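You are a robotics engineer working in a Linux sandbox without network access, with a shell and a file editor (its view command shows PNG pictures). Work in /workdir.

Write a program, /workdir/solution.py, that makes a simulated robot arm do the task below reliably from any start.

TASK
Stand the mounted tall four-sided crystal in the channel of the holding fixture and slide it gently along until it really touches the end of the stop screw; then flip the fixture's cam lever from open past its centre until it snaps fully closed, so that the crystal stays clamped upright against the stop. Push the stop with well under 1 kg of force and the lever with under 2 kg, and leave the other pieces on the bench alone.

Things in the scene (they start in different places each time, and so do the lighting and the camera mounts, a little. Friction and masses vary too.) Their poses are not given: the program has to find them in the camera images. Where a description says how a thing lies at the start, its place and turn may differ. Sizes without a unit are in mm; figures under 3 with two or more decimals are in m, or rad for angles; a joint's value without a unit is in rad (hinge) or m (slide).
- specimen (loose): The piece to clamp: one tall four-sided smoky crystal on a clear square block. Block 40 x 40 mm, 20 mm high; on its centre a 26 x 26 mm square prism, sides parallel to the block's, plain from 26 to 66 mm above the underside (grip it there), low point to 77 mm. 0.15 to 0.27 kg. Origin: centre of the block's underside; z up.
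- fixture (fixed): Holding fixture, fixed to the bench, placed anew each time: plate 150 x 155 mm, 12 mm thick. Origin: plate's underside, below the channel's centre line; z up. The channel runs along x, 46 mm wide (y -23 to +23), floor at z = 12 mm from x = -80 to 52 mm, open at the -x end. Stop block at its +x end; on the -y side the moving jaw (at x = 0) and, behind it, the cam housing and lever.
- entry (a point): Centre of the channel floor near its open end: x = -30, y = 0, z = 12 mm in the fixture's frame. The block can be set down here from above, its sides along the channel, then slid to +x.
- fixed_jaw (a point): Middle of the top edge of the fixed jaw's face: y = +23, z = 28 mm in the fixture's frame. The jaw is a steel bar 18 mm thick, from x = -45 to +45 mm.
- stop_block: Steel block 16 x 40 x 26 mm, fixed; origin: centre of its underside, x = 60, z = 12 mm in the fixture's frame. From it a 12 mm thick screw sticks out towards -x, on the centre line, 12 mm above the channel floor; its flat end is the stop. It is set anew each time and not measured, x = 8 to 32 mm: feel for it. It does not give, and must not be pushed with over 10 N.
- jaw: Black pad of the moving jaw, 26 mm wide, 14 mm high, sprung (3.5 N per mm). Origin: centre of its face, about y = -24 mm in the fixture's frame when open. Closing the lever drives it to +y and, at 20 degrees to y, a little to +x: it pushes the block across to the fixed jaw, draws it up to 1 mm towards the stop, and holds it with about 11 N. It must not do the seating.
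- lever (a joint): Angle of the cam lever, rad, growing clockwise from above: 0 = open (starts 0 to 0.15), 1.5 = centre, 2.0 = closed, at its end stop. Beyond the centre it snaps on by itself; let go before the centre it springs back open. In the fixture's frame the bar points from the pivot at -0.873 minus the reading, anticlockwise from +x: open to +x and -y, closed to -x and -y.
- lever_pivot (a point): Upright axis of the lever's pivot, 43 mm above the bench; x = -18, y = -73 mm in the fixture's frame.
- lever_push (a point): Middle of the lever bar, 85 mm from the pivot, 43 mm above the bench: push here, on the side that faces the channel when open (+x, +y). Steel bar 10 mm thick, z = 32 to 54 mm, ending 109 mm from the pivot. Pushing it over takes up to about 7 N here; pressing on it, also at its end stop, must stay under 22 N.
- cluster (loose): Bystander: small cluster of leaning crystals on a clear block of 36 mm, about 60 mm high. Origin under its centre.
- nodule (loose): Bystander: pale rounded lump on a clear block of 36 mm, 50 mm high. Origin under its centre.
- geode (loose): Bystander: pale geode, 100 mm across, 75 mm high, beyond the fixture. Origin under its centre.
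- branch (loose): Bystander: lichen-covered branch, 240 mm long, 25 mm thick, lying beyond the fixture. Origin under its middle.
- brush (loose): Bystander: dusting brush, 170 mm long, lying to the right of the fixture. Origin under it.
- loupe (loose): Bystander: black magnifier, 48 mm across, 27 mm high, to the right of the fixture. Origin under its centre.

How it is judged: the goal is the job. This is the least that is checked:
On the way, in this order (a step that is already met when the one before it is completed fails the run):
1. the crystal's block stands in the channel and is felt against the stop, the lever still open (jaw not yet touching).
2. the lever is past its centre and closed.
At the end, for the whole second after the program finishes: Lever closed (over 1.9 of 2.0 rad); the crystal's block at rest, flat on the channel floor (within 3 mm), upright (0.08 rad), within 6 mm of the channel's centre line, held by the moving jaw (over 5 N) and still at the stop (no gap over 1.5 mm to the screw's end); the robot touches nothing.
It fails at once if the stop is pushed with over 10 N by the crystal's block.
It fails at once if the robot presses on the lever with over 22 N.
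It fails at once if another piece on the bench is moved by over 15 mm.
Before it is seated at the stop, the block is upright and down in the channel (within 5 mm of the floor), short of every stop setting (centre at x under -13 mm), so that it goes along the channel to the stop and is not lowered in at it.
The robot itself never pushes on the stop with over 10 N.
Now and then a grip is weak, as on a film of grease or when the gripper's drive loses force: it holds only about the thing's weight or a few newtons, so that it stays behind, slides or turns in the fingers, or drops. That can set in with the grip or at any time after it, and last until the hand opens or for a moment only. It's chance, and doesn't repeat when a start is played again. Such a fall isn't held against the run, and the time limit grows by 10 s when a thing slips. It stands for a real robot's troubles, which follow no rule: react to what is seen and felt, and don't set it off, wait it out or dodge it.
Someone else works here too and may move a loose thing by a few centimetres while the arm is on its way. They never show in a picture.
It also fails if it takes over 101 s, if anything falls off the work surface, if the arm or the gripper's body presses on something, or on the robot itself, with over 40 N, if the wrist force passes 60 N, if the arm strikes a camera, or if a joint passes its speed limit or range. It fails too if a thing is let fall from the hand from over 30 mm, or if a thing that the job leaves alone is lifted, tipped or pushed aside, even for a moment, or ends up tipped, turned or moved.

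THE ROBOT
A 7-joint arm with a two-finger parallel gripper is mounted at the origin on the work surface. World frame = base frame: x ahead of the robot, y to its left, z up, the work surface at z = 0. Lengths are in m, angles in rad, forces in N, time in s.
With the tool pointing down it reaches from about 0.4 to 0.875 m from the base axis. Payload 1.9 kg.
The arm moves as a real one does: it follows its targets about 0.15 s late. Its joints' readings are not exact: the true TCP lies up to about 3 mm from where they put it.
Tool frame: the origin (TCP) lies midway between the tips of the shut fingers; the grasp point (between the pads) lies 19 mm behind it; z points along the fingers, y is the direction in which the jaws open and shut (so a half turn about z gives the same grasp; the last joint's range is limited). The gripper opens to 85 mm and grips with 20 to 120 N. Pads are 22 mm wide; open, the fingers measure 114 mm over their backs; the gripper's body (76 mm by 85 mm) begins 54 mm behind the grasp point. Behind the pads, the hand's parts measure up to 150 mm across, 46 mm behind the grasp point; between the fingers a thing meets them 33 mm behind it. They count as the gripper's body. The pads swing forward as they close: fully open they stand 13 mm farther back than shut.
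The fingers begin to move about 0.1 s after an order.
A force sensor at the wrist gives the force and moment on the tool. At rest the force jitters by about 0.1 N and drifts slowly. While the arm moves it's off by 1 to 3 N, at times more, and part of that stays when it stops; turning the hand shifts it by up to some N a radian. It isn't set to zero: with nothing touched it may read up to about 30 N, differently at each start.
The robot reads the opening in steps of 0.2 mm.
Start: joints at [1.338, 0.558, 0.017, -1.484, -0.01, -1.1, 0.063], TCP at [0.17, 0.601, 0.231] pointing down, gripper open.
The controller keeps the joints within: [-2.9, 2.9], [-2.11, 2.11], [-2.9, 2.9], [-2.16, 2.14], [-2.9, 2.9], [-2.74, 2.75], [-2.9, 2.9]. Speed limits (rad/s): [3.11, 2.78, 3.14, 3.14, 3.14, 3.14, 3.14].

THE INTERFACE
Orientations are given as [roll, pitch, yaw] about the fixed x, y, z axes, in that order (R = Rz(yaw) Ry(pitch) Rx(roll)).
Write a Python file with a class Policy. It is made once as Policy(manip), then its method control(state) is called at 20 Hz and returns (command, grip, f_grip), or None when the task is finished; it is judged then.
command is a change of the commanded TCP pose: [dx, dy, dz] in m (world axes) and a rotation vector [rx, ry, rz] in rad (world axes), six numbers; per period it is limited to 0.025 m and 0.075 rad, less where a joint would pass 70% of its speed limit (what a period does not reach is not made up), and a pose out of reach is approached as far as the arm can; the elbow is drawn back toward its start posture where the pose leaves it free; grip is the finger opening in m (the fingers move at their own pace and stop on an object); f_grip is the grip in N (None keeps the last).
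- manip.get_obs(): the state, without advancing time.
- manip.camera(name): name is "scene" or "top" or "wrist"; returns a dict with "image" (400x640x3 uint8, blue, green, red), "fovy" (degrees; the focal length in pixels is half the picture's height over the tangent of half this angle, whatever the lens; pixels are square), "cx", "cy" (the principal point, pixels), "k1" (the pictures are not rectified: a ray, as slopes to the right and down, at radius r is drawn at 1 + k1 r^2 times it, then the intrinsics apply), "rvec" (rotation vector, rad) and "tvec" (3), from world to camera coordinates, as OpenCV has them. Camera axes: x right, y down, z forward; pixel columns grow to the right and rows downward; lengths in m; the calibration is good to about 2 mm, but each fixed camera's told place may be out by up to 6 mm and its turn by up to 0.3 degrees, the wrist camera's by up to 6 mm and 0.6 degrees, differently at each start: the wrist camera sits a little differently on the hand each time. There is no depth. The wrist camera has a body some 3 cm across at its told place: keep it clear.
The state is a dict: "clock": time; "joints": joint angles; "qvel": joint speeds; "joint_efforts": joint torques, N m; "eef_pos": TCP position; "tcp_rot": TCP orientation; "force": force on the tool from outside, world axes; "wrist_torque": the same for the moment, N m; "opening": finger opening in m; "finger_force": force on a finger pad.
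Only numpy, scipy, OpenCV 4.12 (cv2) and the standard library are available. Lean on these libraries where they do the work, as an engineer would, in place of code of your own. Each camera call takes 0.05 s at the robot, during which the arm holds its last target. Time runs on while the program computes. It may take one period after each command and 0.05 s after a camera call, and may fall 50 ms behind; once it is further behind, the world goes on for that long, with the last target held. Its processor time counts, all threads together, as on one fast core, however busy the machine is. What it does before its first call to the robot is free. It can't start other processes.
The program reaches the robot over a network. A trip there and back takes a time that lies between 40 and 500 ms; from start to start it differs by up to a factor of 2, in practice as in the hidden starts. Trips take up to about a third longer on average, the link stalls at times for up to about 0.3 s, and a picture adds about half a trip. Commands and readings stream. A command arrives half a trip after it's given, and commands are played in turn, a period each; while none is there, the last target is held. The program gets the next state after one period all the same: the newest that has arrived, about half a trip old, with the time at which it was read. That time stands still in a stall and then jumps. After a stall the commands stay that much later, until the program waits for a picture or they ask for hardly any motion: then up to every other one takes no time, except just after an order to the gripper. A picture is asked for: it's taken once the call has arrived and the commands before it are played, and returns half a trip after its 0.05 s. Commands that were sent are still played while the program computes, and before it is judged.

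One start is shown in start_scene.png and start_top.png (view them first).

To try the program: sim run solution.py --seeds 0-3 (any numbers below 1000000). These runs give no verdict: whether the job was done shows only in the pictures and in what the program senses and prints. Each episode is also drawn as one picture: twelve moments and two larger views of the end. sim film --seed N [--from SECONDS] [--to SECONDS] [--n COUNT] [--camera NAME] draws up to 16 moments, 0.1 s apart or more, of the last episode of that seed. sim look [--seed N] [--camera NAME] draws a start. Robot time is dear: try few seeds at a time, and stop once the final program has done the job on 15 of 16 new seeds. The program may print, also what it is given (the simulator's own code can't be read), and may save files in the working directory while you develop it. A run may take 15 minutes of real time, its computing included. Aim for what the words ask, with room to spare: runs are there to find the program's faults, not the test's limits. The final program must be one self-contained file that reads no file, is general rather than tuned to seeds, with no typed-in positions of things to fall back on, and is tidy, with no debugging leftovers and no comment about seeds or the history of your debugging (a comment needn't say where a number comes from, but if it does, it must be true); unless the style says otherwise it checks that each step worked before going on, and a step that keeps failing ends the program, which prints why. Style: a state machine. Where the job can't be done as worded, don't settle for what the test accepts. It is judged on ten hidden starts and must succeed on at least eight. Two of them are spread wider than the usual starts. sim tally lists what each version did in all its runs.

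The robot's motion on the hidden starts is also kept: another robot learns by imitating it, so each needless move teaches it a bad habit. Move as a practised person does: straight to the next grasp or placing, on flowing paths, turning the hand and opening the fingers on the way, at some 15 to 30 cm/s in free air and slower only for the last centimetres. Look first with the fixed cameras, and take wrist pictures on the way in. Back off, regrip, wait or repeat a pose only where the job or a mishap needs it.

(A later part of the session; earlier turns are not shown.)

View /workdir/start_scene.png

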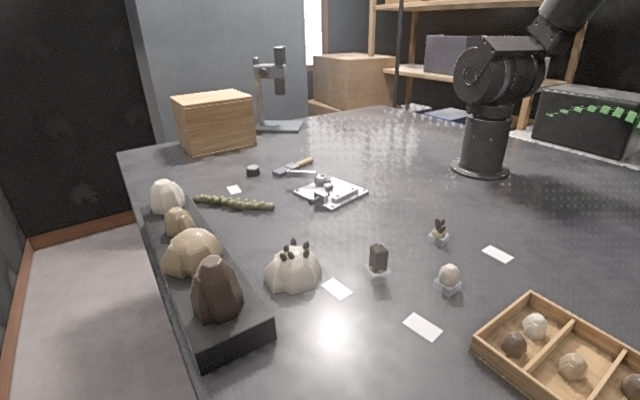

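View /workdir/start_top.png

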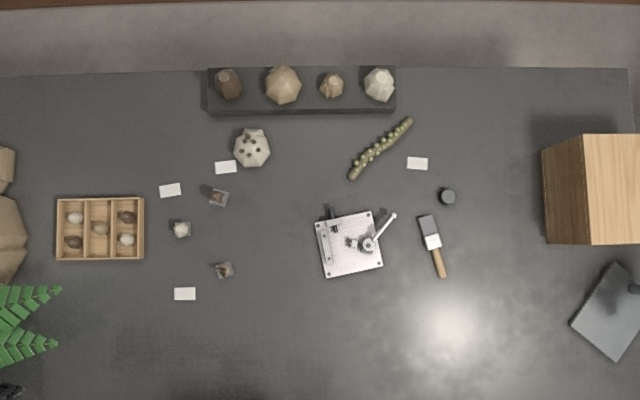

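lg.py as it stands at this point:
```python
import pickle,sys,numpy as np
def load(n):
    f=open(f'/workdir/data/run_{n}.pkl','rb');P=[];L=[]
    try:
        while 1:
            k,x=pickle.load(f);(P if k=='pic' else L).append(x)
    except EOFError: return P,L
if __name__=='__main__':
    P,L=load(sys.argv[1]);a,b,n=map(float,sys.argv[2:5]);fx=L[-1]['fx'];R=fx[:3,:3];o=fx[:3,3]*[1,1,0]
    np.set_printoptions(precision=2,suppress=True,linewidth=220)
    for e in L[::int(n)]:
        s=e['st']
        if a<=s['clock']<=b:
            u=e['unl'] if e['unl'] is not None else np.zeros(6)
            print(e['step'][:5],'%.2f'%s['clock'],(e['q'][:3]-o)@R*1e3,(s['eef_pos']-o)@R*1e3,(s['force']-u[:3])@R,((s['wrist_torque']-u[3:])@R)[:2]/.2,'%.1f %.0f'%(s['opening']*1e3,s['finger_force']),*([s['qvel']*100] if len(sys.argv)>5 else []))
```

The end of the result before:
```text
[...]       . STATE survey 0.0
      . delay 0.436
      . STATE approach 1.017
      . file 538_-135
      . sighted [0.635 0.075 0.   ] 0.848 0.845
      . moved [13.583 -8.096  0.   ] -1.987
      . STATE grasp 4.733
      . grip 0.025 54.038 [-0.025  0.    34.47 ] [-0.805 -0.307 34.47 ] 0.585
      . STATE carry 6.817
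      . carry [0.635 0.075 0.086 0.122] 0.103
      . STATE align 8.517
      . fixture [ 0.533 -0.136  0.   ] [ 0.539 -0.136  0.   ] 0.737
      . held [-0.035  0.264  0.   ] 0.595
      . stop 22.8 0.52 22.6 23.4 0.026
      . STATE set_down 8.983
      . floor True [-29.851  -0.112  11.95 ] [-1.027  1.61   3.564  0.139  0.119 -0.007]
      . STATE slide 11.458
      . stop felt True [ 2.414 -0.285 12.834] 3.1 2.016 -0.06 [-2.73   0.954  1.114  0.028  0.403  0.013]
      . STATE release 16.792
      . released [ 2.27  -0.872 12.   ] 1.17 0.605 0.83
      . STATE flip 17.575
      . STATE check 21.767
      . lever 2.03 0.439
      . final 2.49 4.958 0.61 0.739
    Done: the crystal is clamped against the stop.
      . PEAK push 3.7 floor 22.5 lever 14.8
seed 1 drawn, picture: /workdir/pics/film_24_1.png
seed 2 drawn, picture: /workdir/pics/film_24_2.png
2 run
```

```bash
cd /workdir; python3 lg.py 472_52 12.3 24 2; echo; python3 lg.py 538_-135 11 22 2; cat > pv.py <<'E'
import sys,cv2,numpy as np
from lg import load
P,L=load(sys.argv[1]);im=[p['image'] for p in P[3:]][:12];im+=[im[0]*0]*(-len(im)%3)
cv2.imwrite('m.png',np.vstack([np.hstack(im[i:i+3]) for i in range(0,len(im),3)]))
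E
python3 pv.py 472_52
```

View /workdir/m.png

```text
set_d 12.38 [-29.77  -0.35  46.89] [-29.61  -0.16  47.85] [ 0.66 -0.28  0.04] [ 0.23 -0.11] 25.3 50
set_d 12.43 [-29.77  -0.35  46.81] [-29.62  -0.15  47.78] [ 0.55 -0.19  0.38] [ 0.16 -0.22] 25.3 50
set_d 12.52 [-29.77  -0.35  46.65] [-29.61  -0.13  47.64] [0.43 0.07 0.65] [ 0.17 -0.24] 25.3 50
set_d 12.68 [-29.77  -0.35  46.49] [-29.61  -0.13  47.32] [0.75 0.21 0.66] [ 0.18 -0.21] 25.3 50
set_d 12.79 [-29.77  -0.35  46.33] [-29.63  -0.14  47.09] [0.48 0.23 1.96] [ 0.32 -0.16] 25.3 50
slide 12.89 [-29.77  -0.35  47.2 ] [-29.59  -0.17  47.08] [0.44 0.44 5.55] [0.98 0.31] 25.3 50
slide 12.98 [-29.77  -0.35  49.12] [-29.55  -0.16  47.07] [-0.09  0.32  6.99] [0.9  0.84] 25.3 50
slide 13.09 [-29.77  -0.35  50.08] [-29.55  -0.2   47.07] [-0.78  0.52  9.41] [0.96 1.66] 25.3 51
slide 13.18 [-29.77  -0.35  50.08] [-29.53  -0.18  47.06] [-1.48  0.47 11.43] [0.99 2.1 ] 25.3 51
slide 13.28 [-29.77  -0.35  50.08] [-29.53  -0.19  47.06] [-2.14  0.55 13.39] [1.05 2.57] 25.3 51
slide 13.37 [-29.77  -0.35  50.08] [-29.55  -0.18  47.05] [-1.81  0.69 14.07] [1.07 2.65] 25.3 51
slide 13.43 [-29.77  -0.35  50.08] [-29.54  -0.18  47.05] [-1.89  0.7  13.69] [1.04 2.62] 25.3 51
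slide 13.55 [-29.77  -0.35  50.08] [-29.54  -0.19  47.05] [-1.97  0.65 13.8 ] [1.18 2.66] 25.3 51
slide 13.67 [-29.77  -0.35  50.08] [-29.57  -0.17  47.05] [ 0.36 -0.05 12.08] [0.24 0.54] 25.3 51
slide 13.73 [-29.77  -0.35  50.08] [-29.57  -0.18  47.06] [ 0.15 -0.1  11.98] [0.2  0.57] 25.3 51
slide 13.83 [-29.77  -0.35  50.08] [-29.58  -0.18  47.04] [ 0.29 -0.27 11.92] [0.2  0.51] 25.3 51
slide 13.98 [-29.77  -0.35  50.83] [-29.58  -0.16  47.05] [ 0.24 -0.06 12.09] [0.17 0.54] 25.3 51
slide 14.09 [-29.77  -0.35  51.58] [-29.54  -0.18  47.07] [ 0.04 -0.17 12.09] [0.21 0.54] 25.3 51
slide 14.19 [-29.77  -0.35  51.58] [-29.57  -0.17  47.06] [ 0.09 -0.08 12.08] [0.22 0.53] 25.3 51
slide 14.28 [-29.77  -0.35  51.58] [-29.57  -0.19  47.06] [ 0.26  0.05 12.  ] [0.15 0.52] 25.3 51
slide 14.37 [-29.77  -0.35  51.58] [-29.57  -0.17  47.06] [ 0.14 -0.08 11.77] [0.16 0.54] 25.3 51
slide 14.47 [-29.77  -0.35  51.58] [-29.59  -0.15  47.07] [ 1.66 -0.42 10.56] [-0.55 -1.04] 25.3 51
slide 14.58 [-29.77  -0.35  51.58] [-29.68  -0.15  47.06] [ 3.8  -1.68  9.89] [-1.7  -3.49] 25.3 51
slide 14.68 [-29.77  -0.35  51.58] [-30.04   0.03  47.09] [1.63 0.42 0.22] [ 0.33 -0.38] 25.3 50
slide 14.78 [-29.75  -0.35  51.57] [-31.2    0.5   47.47] [ 1.01 -0.04 -0.21] [ 0.15 -0.21] 25.3 50
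slide 14.89 [-29.38  -0.36  51.5 ] [-31.07   0.29  48.79] [ 0.87 -0.1   0.05] [ 0.17 -0.19] 25.3 50
slide 14.97 [-28.17  -0.36  51.28] [-30.92  -0.14  49.77] [ 0.44 -0.2   0.34] [ 0.09 -0.17] 25.3 50
slide 15.06 [-26.13  -0.38  50.9 ] [-30.9    0.03  50.47] [ 0.83  0.07 -0.02] [ 0.19 -0.19] 25.3 50
slide 15.18 [-23.74  -0.39  50.45] [-30.91   0.06  50.91] [ 0.55 -0.28 -0.08] [ 0.17 -0.21] 25.3 50
slide 15.26 [-21.32  -0.41  50.  ] [-30.97   0.03  51.03] [ 0.73 -0.   -0.28] [ 0.2  -0.15] 25.3 50
slide 15.38 [-18.9   -0.42  49.55] [-31.16  -0.07  51.08] [ 0.89 -0.37  0.05] [ 0.15 -0.19] 25.3 50
slide 15.49 [-16.49  -0.43  49.1 ] [-31.36  -0.07  51.14] [-0.01 -0.39 -0.22] [0.13 0.18] 25.3 50
slide 15.53 [-14.09  -0.45  48.66] [-30.32   0.13  51.48] [ 0.14  0.37 -0.17] [ 0.2  -0.09] 25.3 50
slide 15.69 [-12.05  -0.46  48.28] [-24.25   0.89  52.92] [ 0.7   0.28 -0.28] [ 0.22 -0.19] 25.3 50
slide 15.78 [-10.84  -0.47  48.05] [-21.97   1.01  52.23] [ 0.48  0.17 -0.57] [ 0.22 -0.16] 25.3 50
slide 15.89 [-10.47  -0.47  47.98] [-19.95   0.47  50.98] [ 0.31  0.23 -0.52] [ 0.3  -0.13] 25.3 50
slide 15.99 [-10.4   -0.47  47.98] [-17.8   -1.07  50.29] [ 0.4  -0.34  0.03] [ 0.24 -0.18] 25.3 50
slide 16.08 [-10.31  -0.47  47.98] [-15.55  -1.83  49.76] [ 0.32 -0.86 -0.24] [ 0.07 -0.16] 25.3 50
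slide 16.16 [-10.23  -0.47  47.98] [-13.8   -1.3   49.14] [0.52 0.52 0.04] [ 0.24 -0.21] 25.3 50
slide 16.24 [-10.14  -0.47  47.98] [-12.15  -0.89  48.6 ] [0.55 0.71 0.16] [ 0.19 -0.24] 25.3 50
slide 16.31 [-10.05  -0.47  47.98] [-11.26  -0.77  48.3 ] [0.74 0.47 0.05] [ 0.19 -0.26] 25.3 50
slide 16.45 [-9.96 -0.47 47.98] [-10.52  -0.62  48.  ] [ 0.72 -0.03  0.11] [ 0.18 -0.2 ] 25.3 50
slide 16.51 [-9.87 -0.47 47.98] [-10.51  -0.55  47.87] [ 0.33 -0.26 -0.02] [ 0.18 -0.15] 25.3 50
slide 16.67 [-9.78 -0.47 47.98] [-10.45  -0.37  47.52] [ 0.44 -0.02  0.19] [ 0.21 -0.19] 25.3 50
slide 16.78 [-9.69 -0.47 47.98] [-10.43  -0.29  47.29] [0.25 0.   0.13] [ 0.16 -0.21] 25.3 50
slide 16.88 [-9.6  -0.47 47.98] [-10.4   -0.26  47.09] [-0.19 -0.21  2.93] [0.28 0.35] 25.3 50
relea 16.98 [-9.56 -0.47 47.98] [-10.37  -0.3   47.04] [-4.44  2.45 19.78] [3.4  4.02] 25.3 52
relea 17.09 [-9.56 -0.47 47.98] [-10.25  -0.28  47.1 ] [-5.43  1.14 13.8 ] [1.8  5.44] 25.3 52
relea 17.18 [-9.56 -0.47 47.98] [-10.19  -0.3   47.1 ] [-7.72  1.73 16.48] [2.14 7.65] 25.3 52
grasp 17.30 [-9.56 -0.47 48.05] [-10.11  -0.28  47.11] [-3.95  0.42  4.91] [0.57 3.75] 25.3 52
grasp 17.98 [-9.59 -0.47 49.11] [-6.7   0.07 48.72] [ 6.47 -0.97 -9.27] [-1.14 -6.46] 49.9 0
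grasp 18.07 [-9.67 -0.46 51.99] [-7.7  -0.06 48.44] [ 6.88 -0.68 -9.1 ] [-1.13 -6.48] 49.9 0
grasp 18.16 [-9.77 -0.44 55.86] [-8.73 -0.2  48.17] [ 6.62 -1.48 -9.34] [-1.17 -6.48] 49.9 0
grasp 18.25 [-9.88 -0.43 59.81] [-8.99 -0.21 48.12] [ 6.88 -1.56 -9.05] [-1.16 -6.48] 49.9 0
grasp 18.38 [-9.99 -0.41 63.75] [-9.25 -0.24 48.1 ] [ 6.76 -1.53 -9.01] [-1.14 -6.47] 49.9 0
grasp 18.48 [-10.1   -0.39  67.69] [-9.45 -0.4  48.3 ] [ 6.49 -1.3  -9.01] [-1.13 -6.47] 49.9 0
grasp 18.54 [-10.21  -0.38  71.64] [-9.51 -0.46 48.92] [ 5.9  -1.32 -8.92] [-1.12 -6.47] 49.9 0
grasp 18.68 [-10.32  -0.36  75.58] [-9.76 -0.42 52.45] [ 6.86 -2.29 -9.64] [-1.21 -6.46] 49.9 0
grasp 18.74 [-10.43  -0.35  79.52] [-9.64 -0.31 55.05] [ 5.86 -1.63 -8.75] [-1.2  -6.49] 49.9 0
grasp 18.87 [-10.54  -0.33  83.46] [-9.1  -0.26 60.24] [ 6.52 -1.28 -8.1 ] [-1.18 -6.43] 49.9 0
grasp 18.96 [-10.65  -0.31  87.41] [-8.54 -0.32 63.94] [ 6.82 -1.06 -9.74] [-1.23 -6.45] 49.9 0
grasp 19.08 [-10.75  -0.3   91.35] [-7.65 -0.3  68.88] [ 7.32 -1.9  -9.98] [-1.31 -6.5 ] 49.9 0
grasp 19.17 [-10.86  -0.28  95.29] [-7.86 -0.24 72.17] [ 5.83 -2.68 -9.27] [-1.28 -6.52] 49.9 0
grasp 19.28 [-10.96  -0.27  97.68] [-7.99 -0.12 76.78] [  7.86  -1.32 -10.24] [-1.31 -6.47] 49.9 0
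grasp 19.38 [-11.02  -0.26  93.78] [-8.06 -0.03 80.76] [ 7.54 -1.65 -9.5 ] [-1.36 -6.5 ] 49.9 0
grasp 19.43 [-11.03  -0.26  83.58] [-8.13  0.01 82.74] [ 7.13 -1.28 -9.45] [-1.36 -6.51] 49.9 0
grasp 19.50 [-11.03  -0.26  71.83] [-8.19  0.05 85.38] [ 6.98 -0.63 -9.04] [-1.33 -6.51] 49.9 0
grasp 19.67 [-11.03  -0.26  61.02] [-8.37  0.16 91.97] [ 5.26 -1.62 -9.2 ] [-1.38 -6.52] 49.9 0
grasp 19.78 [-11.03  -0.26  54.  ] [-8.32  0.28 96.22] [ 8.1  -3.01 -8.51] [-1.43 -6.49] 49.9 0
grasp 19.86 [-11.03  -0.26  50.78] [-8.15  0.4  97.37] [ 7.27 -1.39 -9.41] [-1.39 -6.63] 49.9 0
grasp 19.95 [-11.03  -0.26  48.54] [-8.97  0.21 95.75] [ 6.8  -1.01 -9.02] [-1.45 -6.53] 49.9 0
grasp 20.07 [-11.03  -0.26  46.86] [-7.65  0.85 86.33] [ 5.81 -1.52 -8.22] [-1.45 -6.63] 49.9 0
grasp 20.17 [-11.03  -0.26  46.25] [-8.73  0.1  72.68] [ 7.02 -0.64 -8.84] [-1.33 -6.62] 49.9 0
grasp 20.24 [-11.03  -0.26  46.21] [-9.96 -1.38 63.24] [ 7.23 -0.4  -9.67] [-1.42 -6.56] 49.9 0
grasp 20.38 [-11.03  -0.26  46.21] [-11.24  -1.15  52.94] [ 7.21 -1.4  -9.65] [-1.37 -6.57] 49.9 0
grasp 20.48 [-11.03  -0.26  46.21] [-11.16  -0.46  49.95] [ 7.26 -1.24 -9.87] [-1.35 -6.61] 49.9 0
slide 20.53 [-11.03  -0.26  47.4 ] [-11.12  -0.26  49.15] [ 7.32 -1.02 -8.98] [-1.33 -6.66] 49.9 0
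slide 21.18 [-11.03  -0.26  48.6 ] [-13.46  -0.36  45.57] [ 4.68 -1.38 -4.72] [-1.45 -4.28] 25.3 50
slide 21.33 [-11.14  -0.27  48.6 ] [-12.49  -0.2   45.59] [ 6.03 -1.   -9.85] [-1.41 -5.5 ] 26.0 5
slide 21.47 [-11.51  -0.31  48.6 ] [-11.28  -0.09  45.88] [ 5.86 -1.21 -9.8 ] [-1.42 -5.51] 26.0 5
slide 21.57 [-12.12  -0.38  48.6 ] [-11.06  -0.06  46.06] [ 6.45 -1.23 -9.67] [-1.32 -6.2 ] 26.0 5
slide 21.66 [-12.84  -0.45  48.6 ] [-11.1    0.05  46.36] [ 7.67 -0.87 -9.68] [-1.38 -7.49] 26.0 5
slide 21.76 [-13.56  -0.53  48.6 ] [-11.14  -0.15  46.82] [ 8.1  -0.9  -9.59] [-1.31 -7.98] 26.0 5
slide 21.82 [-14.29  -0.61  48.6 ] [-11.25  -0.08  47.1 ] [ 8.18 -0.93 -9.36] [-1.39 -7.95] 26.0 5
slide 21.96 [-15.01  -0.69  48.6 ] [-11.43   0.05  48.42] [  6.85  -0.82 -10.31] [-1.35 -6.69] 26.0 4
slide 22.07 [-15.74  -0.76  48.6 ] [-11.28  -0.01  50.12] [ 8.27 -1.61 -9.63] [-1.51 -6.1 ] 26.0 4
slide 22.12 [-16.46  -0.84  48.6 ] [-11.45  -0.09  50.43] [  7.2   -1.33 -10.85] [-1.65 -5.93] 26.0 10
slide 22.27 [-17.18  -0.92  48.6 ] [-11.76  -0.14  50.42] [10.52 -1.62 -9.63] [-1.9  -8.35] 29.5 4
slide 22.36 [-17.91  -0.99  48.6 ] [-12.18  -0.25  50.39] [ 9.24 -2.85 -9.58] [-2.38 -8.89] 31.5 5
slide 22.45 [-18.63  -1.07  48.6 ] [-12.65  -0.43  50.44] [10.42 -3.19 -9.21] [-2.88 -9.29] 33.2 5
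slide 22.57 [-19.36  -1.15  48.6 ] [-14.64  -1.46  50.61] [ 5.06 -6.97 -1.87] [-7.15 -3.55] 31.2 52
slide 22.62 [-19.92  -1.22  48.57] [-15.74  -1.87  50.59] [ 2.37 -9.25  1.89] [-8.28 -1.32] 31.2 54
slide 22.72 [-19.7   -1.28  48.43] [-17.66  -2.59  50.62] [ -2.15 -11.78   5.61] [-10.25   1.85] 31.2 58
slide 22.87 [-18.31  -1.3   48.11] [-19.5   -3.12  50.66] [-5.49 -8.72  9.06] [-8.59  4.97] 30.8 48
slide 22.97 [-16.14  -1.3   47.67] [-20.14  -3.27  50.72] [ -2.95 -10.64   8.08] [-11.32   3.7 ] 30.6 51
slide 23.04 [-13.83  -1.3   47.2 ] [-20.64  -3.31  50.69] [ -3.16 -10.51   6.2 ] [-10.59   3.38] 30.6 50
slide 23.08 [-11.85  -1.3   46.81] [-20.87  -3.25  50.66] [-2.24 -8.79  5.28] [-9.72  2.91] 30.6 49
slide 23.26 [-10.69  -1.3   46.58] [-21.06  -2.57  50.5 ] [-2.37 -4.81  9.32] [-4.93  2.13] 30.6 48
slide 23.35 [-10.33  -1.3   46.5 ] [-20.58  -2.24  50.42] [-5.45 -3.82 17.67] [-3.26  4.17] 30.6 49
slide 23.47 [-10.31  -1.3   46.5 ] [-19.8   -2.07  50.4 ] [-9.34 -3.22 28.11] [-3.09  8.9 ] 30.6 50
relea 23.54 [-10.31  -1.3   46.5 ] [-19.23  -1.79  50.4 ] [-14.79  -8.6   37.14] [-9.79 14.55] 30.8 50
relea 23.67 [-10.31  -1.3   46.5 ] [-16.61  -1.13  50.39] [-9.66 -4.31 19.67] [-4.78  9.36] 29.7 47
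relea 23.76 [-10.31  -1.3   46.5 ] [-13.97  -0.42  50.14] [5.14 0.65 6.05] [ 2.74 -5.6 ] 27.7 47

set_d 11.01 [-29.16  -1.07  46.38] [-29.09   0.09  47.19] [-0.48  0.71  0.01] [ 0.19 -0.02] 25.3 49
set_d 11.12 [-29.16  -1.07  46.18] [-29.07  -0.43  47.02] [-0.8   0.84 -0.01] [0.01 0.01] 25.3 49
set_d 11.21 [-29.16  -1.07  45.97] [-29.06  -0.55  46.86] [-0.42  0.55  0.21] [-0.03 -0.01] 25.3 49
set_d 11.32 [-29.16  -1.07  45.76] [-29.07  -0.68  46.67] [-0.63  0.91  0.27] [ 0.01 -0.01] 25.3 49
set_d 11.41 [-29.16  -1.07  45.56] [-29.04  -0.69  46.61] [-1.04  1.62  4.04] [0.7  0.57] 25.3 50
slide 11.51 [-29.16  -1.07  47.57] [-29.01  -0.7   46.58] [-2.42  2.35  6.75] [1.31 1.83] 25.3 50
slide 11.61 [-29.16  -1.07  49.58] [-28.98  -0.69  46.54] [-4.15  3.41 10.79] [1.93 3.48] 25.3 51
slide 11.72 [-29.16  -1.07  49.58] [-28.92  -0.67  46.54] [-5.2   3.93 14.41] [2.62 4.81] 25.3 51
slide 11.81 [-29.16  -1.07  49.58] [-28.9   -0.69  46.54] [-6.27  4.44 16.9 ] [3.28 5.91] 25.3 51
slide 11.92 [-29.16  -1.07  49.58] [-28.89  -0.69  46.53] [-7.18  5.68 17.94] [4.32 6.44] 25.3 51
slide 11.97 [-29.16  -1.07  49.58] [-28.89  -0.7   46.53] [-6.89  6.17 17.99] [5.05 6.67] 25.3 52
slide 12.11 [-29.16  -1.07  49.58] [-28.98  -0.69  46.54] [-4.11  4.96 14.63] [3.75 3.59] 25.3 51
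slide 12.21 [-29.16  -1.07  49.58] [-28.96  -0.67  46.54] [-3.75  4.18 14.42] [2.99 3.27] 25.3 51
slide 12.29 [-29.16  -1.07  49.58] [-28.95  -0.64  46.54] [-4.11  3.78 14.49] [2.54 3.51] 25.3 51
slide 12.40 [-29.16  -1.07  50.33] [-28.94  -0.66  46.56] [-4.46  3.13 15.34] [1.9  3.83] 25.3 51
slide 12.52 [-29.16  -1.07  51.08] [-28.93  -0.67  46.53] [-4.71  4.86 21.09] [3.65 4.06] 25.3 52
slide 12.58 [-29.16  -1.07  51.08] [-28.96  -0.66  46.51] [-4.74  4.97 21.48] [3.72 4.08] 25.3 52
slide 12.66 [-29.16  -1.07  51.08] [-28.91  -0.69  46.56] [-4.5   3.77 13.74] [2.65 3.81] 25.3 51
slide 12.81 [-29.16  -1.07  51.08] [-28.79  -0.98  46.77] [-1.61  0.68  0.16] [-0.02  0.42] 25.3 49
slide 12.87 [-29.14  -1.07  51.08] [-28.67  -1.08  47.2 ] [-0.42  1.21  0.44] [-0.06 -0.34] 25.3 49
slide 13.02 [-28.76  -1.07  51.04] [-28.8   -1.06  49.27] [-0.64  0.78 -0.13] [-0.    0.02] 25.3 49
slide 13.12 [-27.54  -1.07  50.89] [-28.56  -1.05  50.36] [-0.52  0.84 -0.17] [ 0.02 -0.05] 25.3 49
slide 13.16 [-25.47  -1.07  50.65] [-28.51  -1.04  50.63] [-0.7   0.74 -0.18] [ 0.07 -0.01] 25.3 49
slide 13.32 [-23.05  -1.07  50.36] [-29.44  -0.83  50.68] [-0.27  0.86 -0.16] [-0.04 -0.18] 25.3 49
slide 13.38 [-20.6   -1.07  50.08] [-29.74  -0.72  50.69] [-0.52  0.82 -0.35] [0.07 0.08] 25.3 49
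slide 13.52 [-18.15  -1.07  49.79] [-30.09  -0.46  50.65] [-0.73  0.73 -0.08] [ 0.03 -0.08] 25.3 49
slide 13.58 [-15.71  -1.07  49.5 ] [-30.45  -0.22  50.62] [-0.85  0.41 -0.39] [ 0.05 -0.08] 25.3 49
slide 13.69 [-13.26  -1.07  49.21] [-28.61  -0.09  51.39] [-0.75  0.66 -0.14] [0.   0.18] 25.3 49
slide 13.80 [-10.82  -1.07  48.92] [-23.59  -0.52  51.92] [-0.51  0.42  0.02] [ 0.04 -0.06] 25.3 49
slide 13.91 [-8.37 -1.07 48.64] [-20.67  -0.59  50.88] [-0.74  0.92 -0.06] [0.02 0.03] 25.3 49
slide 14.02 [-5.92 -1.07 48.35] [-17.8   -0.58  49.91] [-1.08  0.18 -0.42] [ 0.05 -0.01] 25.3 49
slide 14.11 [-3.48 -1.06 48.06] [-15.34  -0.57  49.45] [0.14 0.77 0.04] [-0.   -0.04] 25.3 49
slide 14.21 [-1.16 -1.06 47.79] [-12.68  -0.52  49.15] [-1.    0.8  -0.24] [-0.03  0.02] 25.3 49
slide 14.32 [ 0.53 -1.06 47.59] [-9.93 -0.72 48.86] [-0.31  1.6  -0.11] [ 0.02 -0.07] 25.3 49
slide 14.42 [ 1.28 -1.06 47.5 ] [-7.5  -1.04 48.59] [-0.26  0.82 -0.28] [ 0.   -0.04] 25.3 49
slide 14.52 [ 1.41 -1.06 47.48] [-5.01 -1.06 48.29] [-0.8   0.75 -0.7 ] [0.01 0.03] 25.3 49
slide 14.62 [ 1.53 -1.06 47.48] [-2.57 -0.98 47.99] [-0.82  1.33  0.16] [-0.01 -0.02] 25.3 49
slide 14.72 [ 1.64 -1.06 47.48] [-0.51 -0.88 47.69] [-0.18  0.95 -0.46] [ 0.06 -0.05] 25.3 49
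slide 14.82 [ 1.76 -1.06 47.48] [ 0.8  -0.84 47.5 ] [-0.98  0.75 -0.45] [ 0.07 -0.06] 25.3 49
slide 14.92 [ 1.87 -1.06 47.48] [ 1.32 -0.82 47.48] [-1.01  0.78 -0.26] [ 0.01 -0.02] 25.3 49
slide 15.02 [ 1.99 -1.06 47.48] [ 1.5  -0.83 47.49] [-0.96  0.84 -0.27] [-0.02 -0.03] 25.3 49
slide 15.12 [ 2.1  -1.06 47.48] [ 1.62 -0.83 47.5 ] [-1.11  1.02 -0.09] [-0.03 -0.06] 25.3 49
slide 15.20 [ 2.22 -1.06 47.48] [ 1.75 -0.84 47.53] [-0.85  1.16 -0.23] [-0.02 -0.06] 25.3 49
slide 15.28 [ 2.33 -1.06 47.48] [ 1.91 -0.82 47.53] [-1.08  1.02 -0.04] [0. 0.] 25.3 49
slide 15.41 [ 2.45 -1.06 47.48] [ 2.05 -0.85 47.54] [-0.69  0.91  0.1 ] [ 0.01 -0.06] 25.3 49
slide 15.51 [ 2.56 -1.06 47.48] [ 2.17 -0.83 47.53] [-0.95  1.25  0.14] [-0.01 -0.02] 25.3 49
slide 15.61 [ 2.68 -1.06 47.48] [ 2.28 -0.84 47.54] [-0.92  1.09  0.21] [0.02 0.01] 25.3 49
slide 15.71 [ 2.79 -1.06 47.48] [ 2.4  -0.86 47.55] [-0.64  0.96  0.  ] [-0.02 -0.01] 25.3 49
slide 15.82 [ 2.91 -1.06 47.48] [ 2.53 -0.83 47.58] [-0.8   1.21  0.1 ] [ 0.01 -0.01] 25.3 49
slide 15.90 [ 3.02 -1.06 47.48] [ 2.63 -0.83 47.57] [-0.72  1.34 -0.06] [-0.02 -0.07] 25.3 49
slide 16.00 [ 3.14 -1.06 47.48] [ 2.75 -0.83 47.59] [-1.05  1.07 -0.07] [-0.03 -0.02] 25.3 49
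slide 16.06 [ 3.25 -1.06 47.48] [ 2.83 -0.85 47.6 ] [-0.89  1.2   0.28] [-0.04 -0.  ] 25.3 49
slide 16.17 [ 3.37 -1.06 47.48] [ 2.96 -0.84 47.62] [-0.92  1.01  0.11] [-0.03 -0.04] 25.3 49
slide 16.32 [ 3.48 -1.06 47.48] [ 3.12 -0.84 47.65] [-0.79  0.98  0.08] [0.03 0.05] 25.3 49
slide 16.42 [ 3.6  -1.06 47.48] [ 3.17 -0.85 47.66] [-1.06  1.01  0.31] [-0.01  0.34] 25.3 49
slide 16.50 [ 3.71 -1.06 47.48] [ 3.2  -0.84 47.67] [-1.11  0.91  0.12] [-0.02  0.67] 25.3 49
slide 16.57 [ 3.83 -1.06 47.48] [ 3.22 -0.84 47.67] [-1.6   1.03  0.42] [-0.07  1.09] 25.3 49
slide 16.68 [ 3.83 -1.06 47.48] [ 3.23 -0.84 47.69] [-2.46  0.91  0.47] [0.03 1.64] 25.3 49
relea 16.79 [ 3.83 -1.06 47.48] [ 3.26 -0.85 47.42] [-2.97  0.8   1.44] [0.15 2.3 ] 25.3 49
relea 16.79 [ 3.83 -1.06 47.48] [ 3.26 -0.85 47.42] [-2.97  0.8   1.44] [0.15 2.3 ] 25.3 49
relea 17.01 [ 3.83 -1.06 47.48] [ 3.31 -0.86 47.24] [-4.07  0.73  1.13] [-0.19  3.45] 25.3 49
flip 17.08 [ 3.83 -1.06 47.65] [ 3.33 -0.84 47.25] [-1.44  0.11  0.05] [-0.01  1.35] 25.3 49
flip 17.64 [ 3.83 -1.06 50.27] [ 4.33 -0.96 47.47] [ 2.2  -0.24  0.31] [ 0.05 -2.54] 49.9 0
flip 17.77 [ 3.83 -1.06 58.79] [ 4.32 -1.01 47.48] [ 2.72  0.14 -0.01] [ 0.11 -2.54] 49.9 0
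flip 17.84 [ 3.83 -1.06 73.22] [ 4.32 -1.01 47.48] [2.46 0.2  0.2 ] [ 0.12 -2.55] 49.9 0
flip 17.96 [ 4.44 -2.28 88.96] [ 4.32 -1.01 47.47] [2.42 0.01 0.02] [ 0.09 -2.54] 49.9 0
flip 18.07 [ 8.01 -9.32 99.37] [ 4.32 -1.03 47.54] [ 2.78  0.17 -0.14] [ 0.03 -2.66] 49.9 0
flip 18.14 [ 15.95 -25.02 101.61] [ 3.01 -0.69 49.16] [ 2.9   0.41 -0.65] [ 0.04 -2.56] 49.9 0
flip 18.27 [ 26.85 -46.54  98.36] [ 1.53 -0.25 62.56] [ 3.25  0.62 -0.07] [ 0.15 -2.5 ] 49.9 0
flip 18.36 [ 38.36 -69.28  93.96] [ 3.55 -0.31 76.58] [ 2.78 -0.35  0.79] [ 0.08 -2.53] 49.9 0
flip 18.46 [ 49.23 -90.81  89.16] [ 6.87 -2.34 92.25] [2.78 1.95 1.15] [ 0.45 -2.47] 49.9 0
flip 18.57 [  57.06 -106.61   82.4 ] [ 12.98 -14.62 102.43] [ 2.22  2.41 -1.01] [ 0.4 -2.4] 47.5 0
flip 18.66 [  60.36 -113.87   72.76] [ 21.42 -32.22 105.82] [ 2.44 -0.18  1.44] [ 0.18 -2.43] 34.3 0
flip 18.77 [  60.62 -115.4    61.16] [ 32.26 -54.8  102.64] [3.74 1.03 0.81] [ 0.07 -2.47] 18.0 0
flip 18.85 [  59.87 -116.02   49.81] [ 40.67 -72.67  98.55] [ 3.87  0.91 -0.37] [ 0.1  -2.51] 5.5 0
flip 18.97 [  57.4  -118.1    41.52] [ 51.9  -96.17  91.85] [ 3.11  0.36 -0.43] [-0.13 -2.67] 0.0 0
flip 18.97 [  52.55 -122.36   37.81] [ 51.9  -96.17  91.85] [ 3.11  0.36 -0.43] [-0.13 -2.67] 0.0 0
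flip 19.18 [  46.41 -128.12   37.16] [  58.72 -114.63   70.89] [2.32 0.03 0.09] [-0.03 -2.56] 0.0 0
flip 19.25 [  40.2  -134.05   37.16] [  59.79 -115.28   62.2 ] [ 2.36 -0.86 -0.02] [ 0.02 -2.63] 0.0 0
flip 19.36 [  33.79 -139.54   37.16] [  61.08 -115.31   55.82] [ 2.33  0.33 -0.29] [ 0.2  -2.43] 0.0 0
flip 19.44 [  26.89 -144.38   37.16] [  63.44 -116.73   52.05] [ 2.81  0.53 -0.24] [ 0.14 -2.6 ] 0.0 0
flip 19.55 [  19.54 -148.5    37.16] [  61.42 -119.48   44.64] [ 3.44  0.37 -0.31] [ 0.16 -2.68] 0.0 0
flip 19.67 [  11.81 -151.87   37.16] [  52.64 -124.08   38.62] [ 3.18 -0.29  0.39] [ 0.1  -2.57] 0.0 0
flip 19.77 [   3.79 -154.46   37.16] [  44.96 -129.59   35.39] [2.8  0.09 0.59] [ 0.09 -2.55] 0.0 0
flip 19.87 [  -4.45 -156.22   37.16] [  38.17 -135.09   34.16] [3.75 3.97 1.11] [ 2.99 -3.83] -0.0 1
flip 19.98 [ -12.83 -157.16   37.16] [  31.12 -140.5    35.02] [ 5.18  2.97 -2.32] [ 3.47 -5.26] -0.0 2
flip 20.06 [ -21.26 -157.26   37.16] [  25.9  -144.28   36.01] [ 5.94  4.05 -2.48] [ 3.77 -6.  ] -0.0 2
flip 20.17 [ -29.65 -156.51   37.16] [  18.56 -148.29   36.67] [ 7.02  4.43 -2.64] [ 4.4  -6.71] -0.0 3
flip 20.27 [ -37.93 -154.93   37.16] [  10.8  -151.21   36.76] [ 7.98  5.72 -1.83] [ 4.9  -7.26] -0.0 3
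flip 20.34 [ -46.01 -152.53   37.16] [   5.91 -152.55   36.71] [ 8.82  4.38 -1.68] [ 4.73 -7.85] -0.0 3
flip 20.47 [ -53.81 -149.34   37.16] [  -3.26 -154.1    36.74] [ 9.72  5.51 -0.25] [ 4.69 -9.23] 0.0 4
flip 20.56 [ -61.25 -145.38   37.16] [  -9.58 -154.22   36.82] [11.28  3.31 -1.37] [  2.65 -10.24] 0.0 4
flip 20.63 [ -68.26 -140.7    37.16] [ -15.68 -154.04   36.83] [11.48  6.23 -1.29] [  4.56 -10.79] 0.0 4
flip 20.77 [ -74.72 -135.42   37.31] [ -26.52 -153.21   37.01] [12.41  3.92  0.57] [  3.33 -10.96] 0.0 4
flip 20.87 [ -79.88 -130.61   39.64] [ -34.8  -151.94   37.18] [11.01  0.62  0.9 ] [  1.82 -10.37] 0.0 4
flip 20.98 [ -82.66 -127.87   47.24] [ -43.81 -149.65   37.27] [11.2   1.    1.27] [ 1.22 -9.48] 0.0 3
flip 21.07 [ -82.91 -127.64   60.21] [ -51.62 -147.45   37.26] [8.78 1.05 1.36] [ 0.38 -8.1 ] 0.0 2
flip 21.16 [ -80.79 -129.54   75.87] [ -59.87 -145.17   37.18] [ 6.02 -0.38 -0.19] [-0.04 -6.08] 0.0 2
flip 21.25 [ -76.46 -133.26   92.41] [ -68.41 -141.95   37.01] [ 3.24  0.3  -0.12] [-0.26 -3.99] -0.0 1
flip 21.37 [ -70.74 -138.12  109.29] [ -77.46 -135.72   37.74] [1.84 0.51 0.07] [ 0.06 -2.48] 0.0 0
flip 21.47 [ -65.6  -142.48  123.79] [ -81.3  -130.84   41.69] [ 1.4   0.03 -0.36] [ 0.26 -2.35] 0.0 0
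flip 21.57 [ -62.56 -145.06  132.37] [ -82.15 -128.44   51.96] [ 1.45 -0.59 -0.47] [ 0.17 -2.59] 0.0 0
flip 21.65 [ -61.62 -145.85  135.  ] [ -85.01 -126.73   61.3 ] [1.67 0.25 0.52] [ 0.13 -2.59] 0.0 0
check 21.77 [ -61.57 -145.9   135.16] [ -84.96 -126.84   78.46] [ 1.87 -0.63  0.6 ] [ 0.1 -2.4] 0.0 0
```

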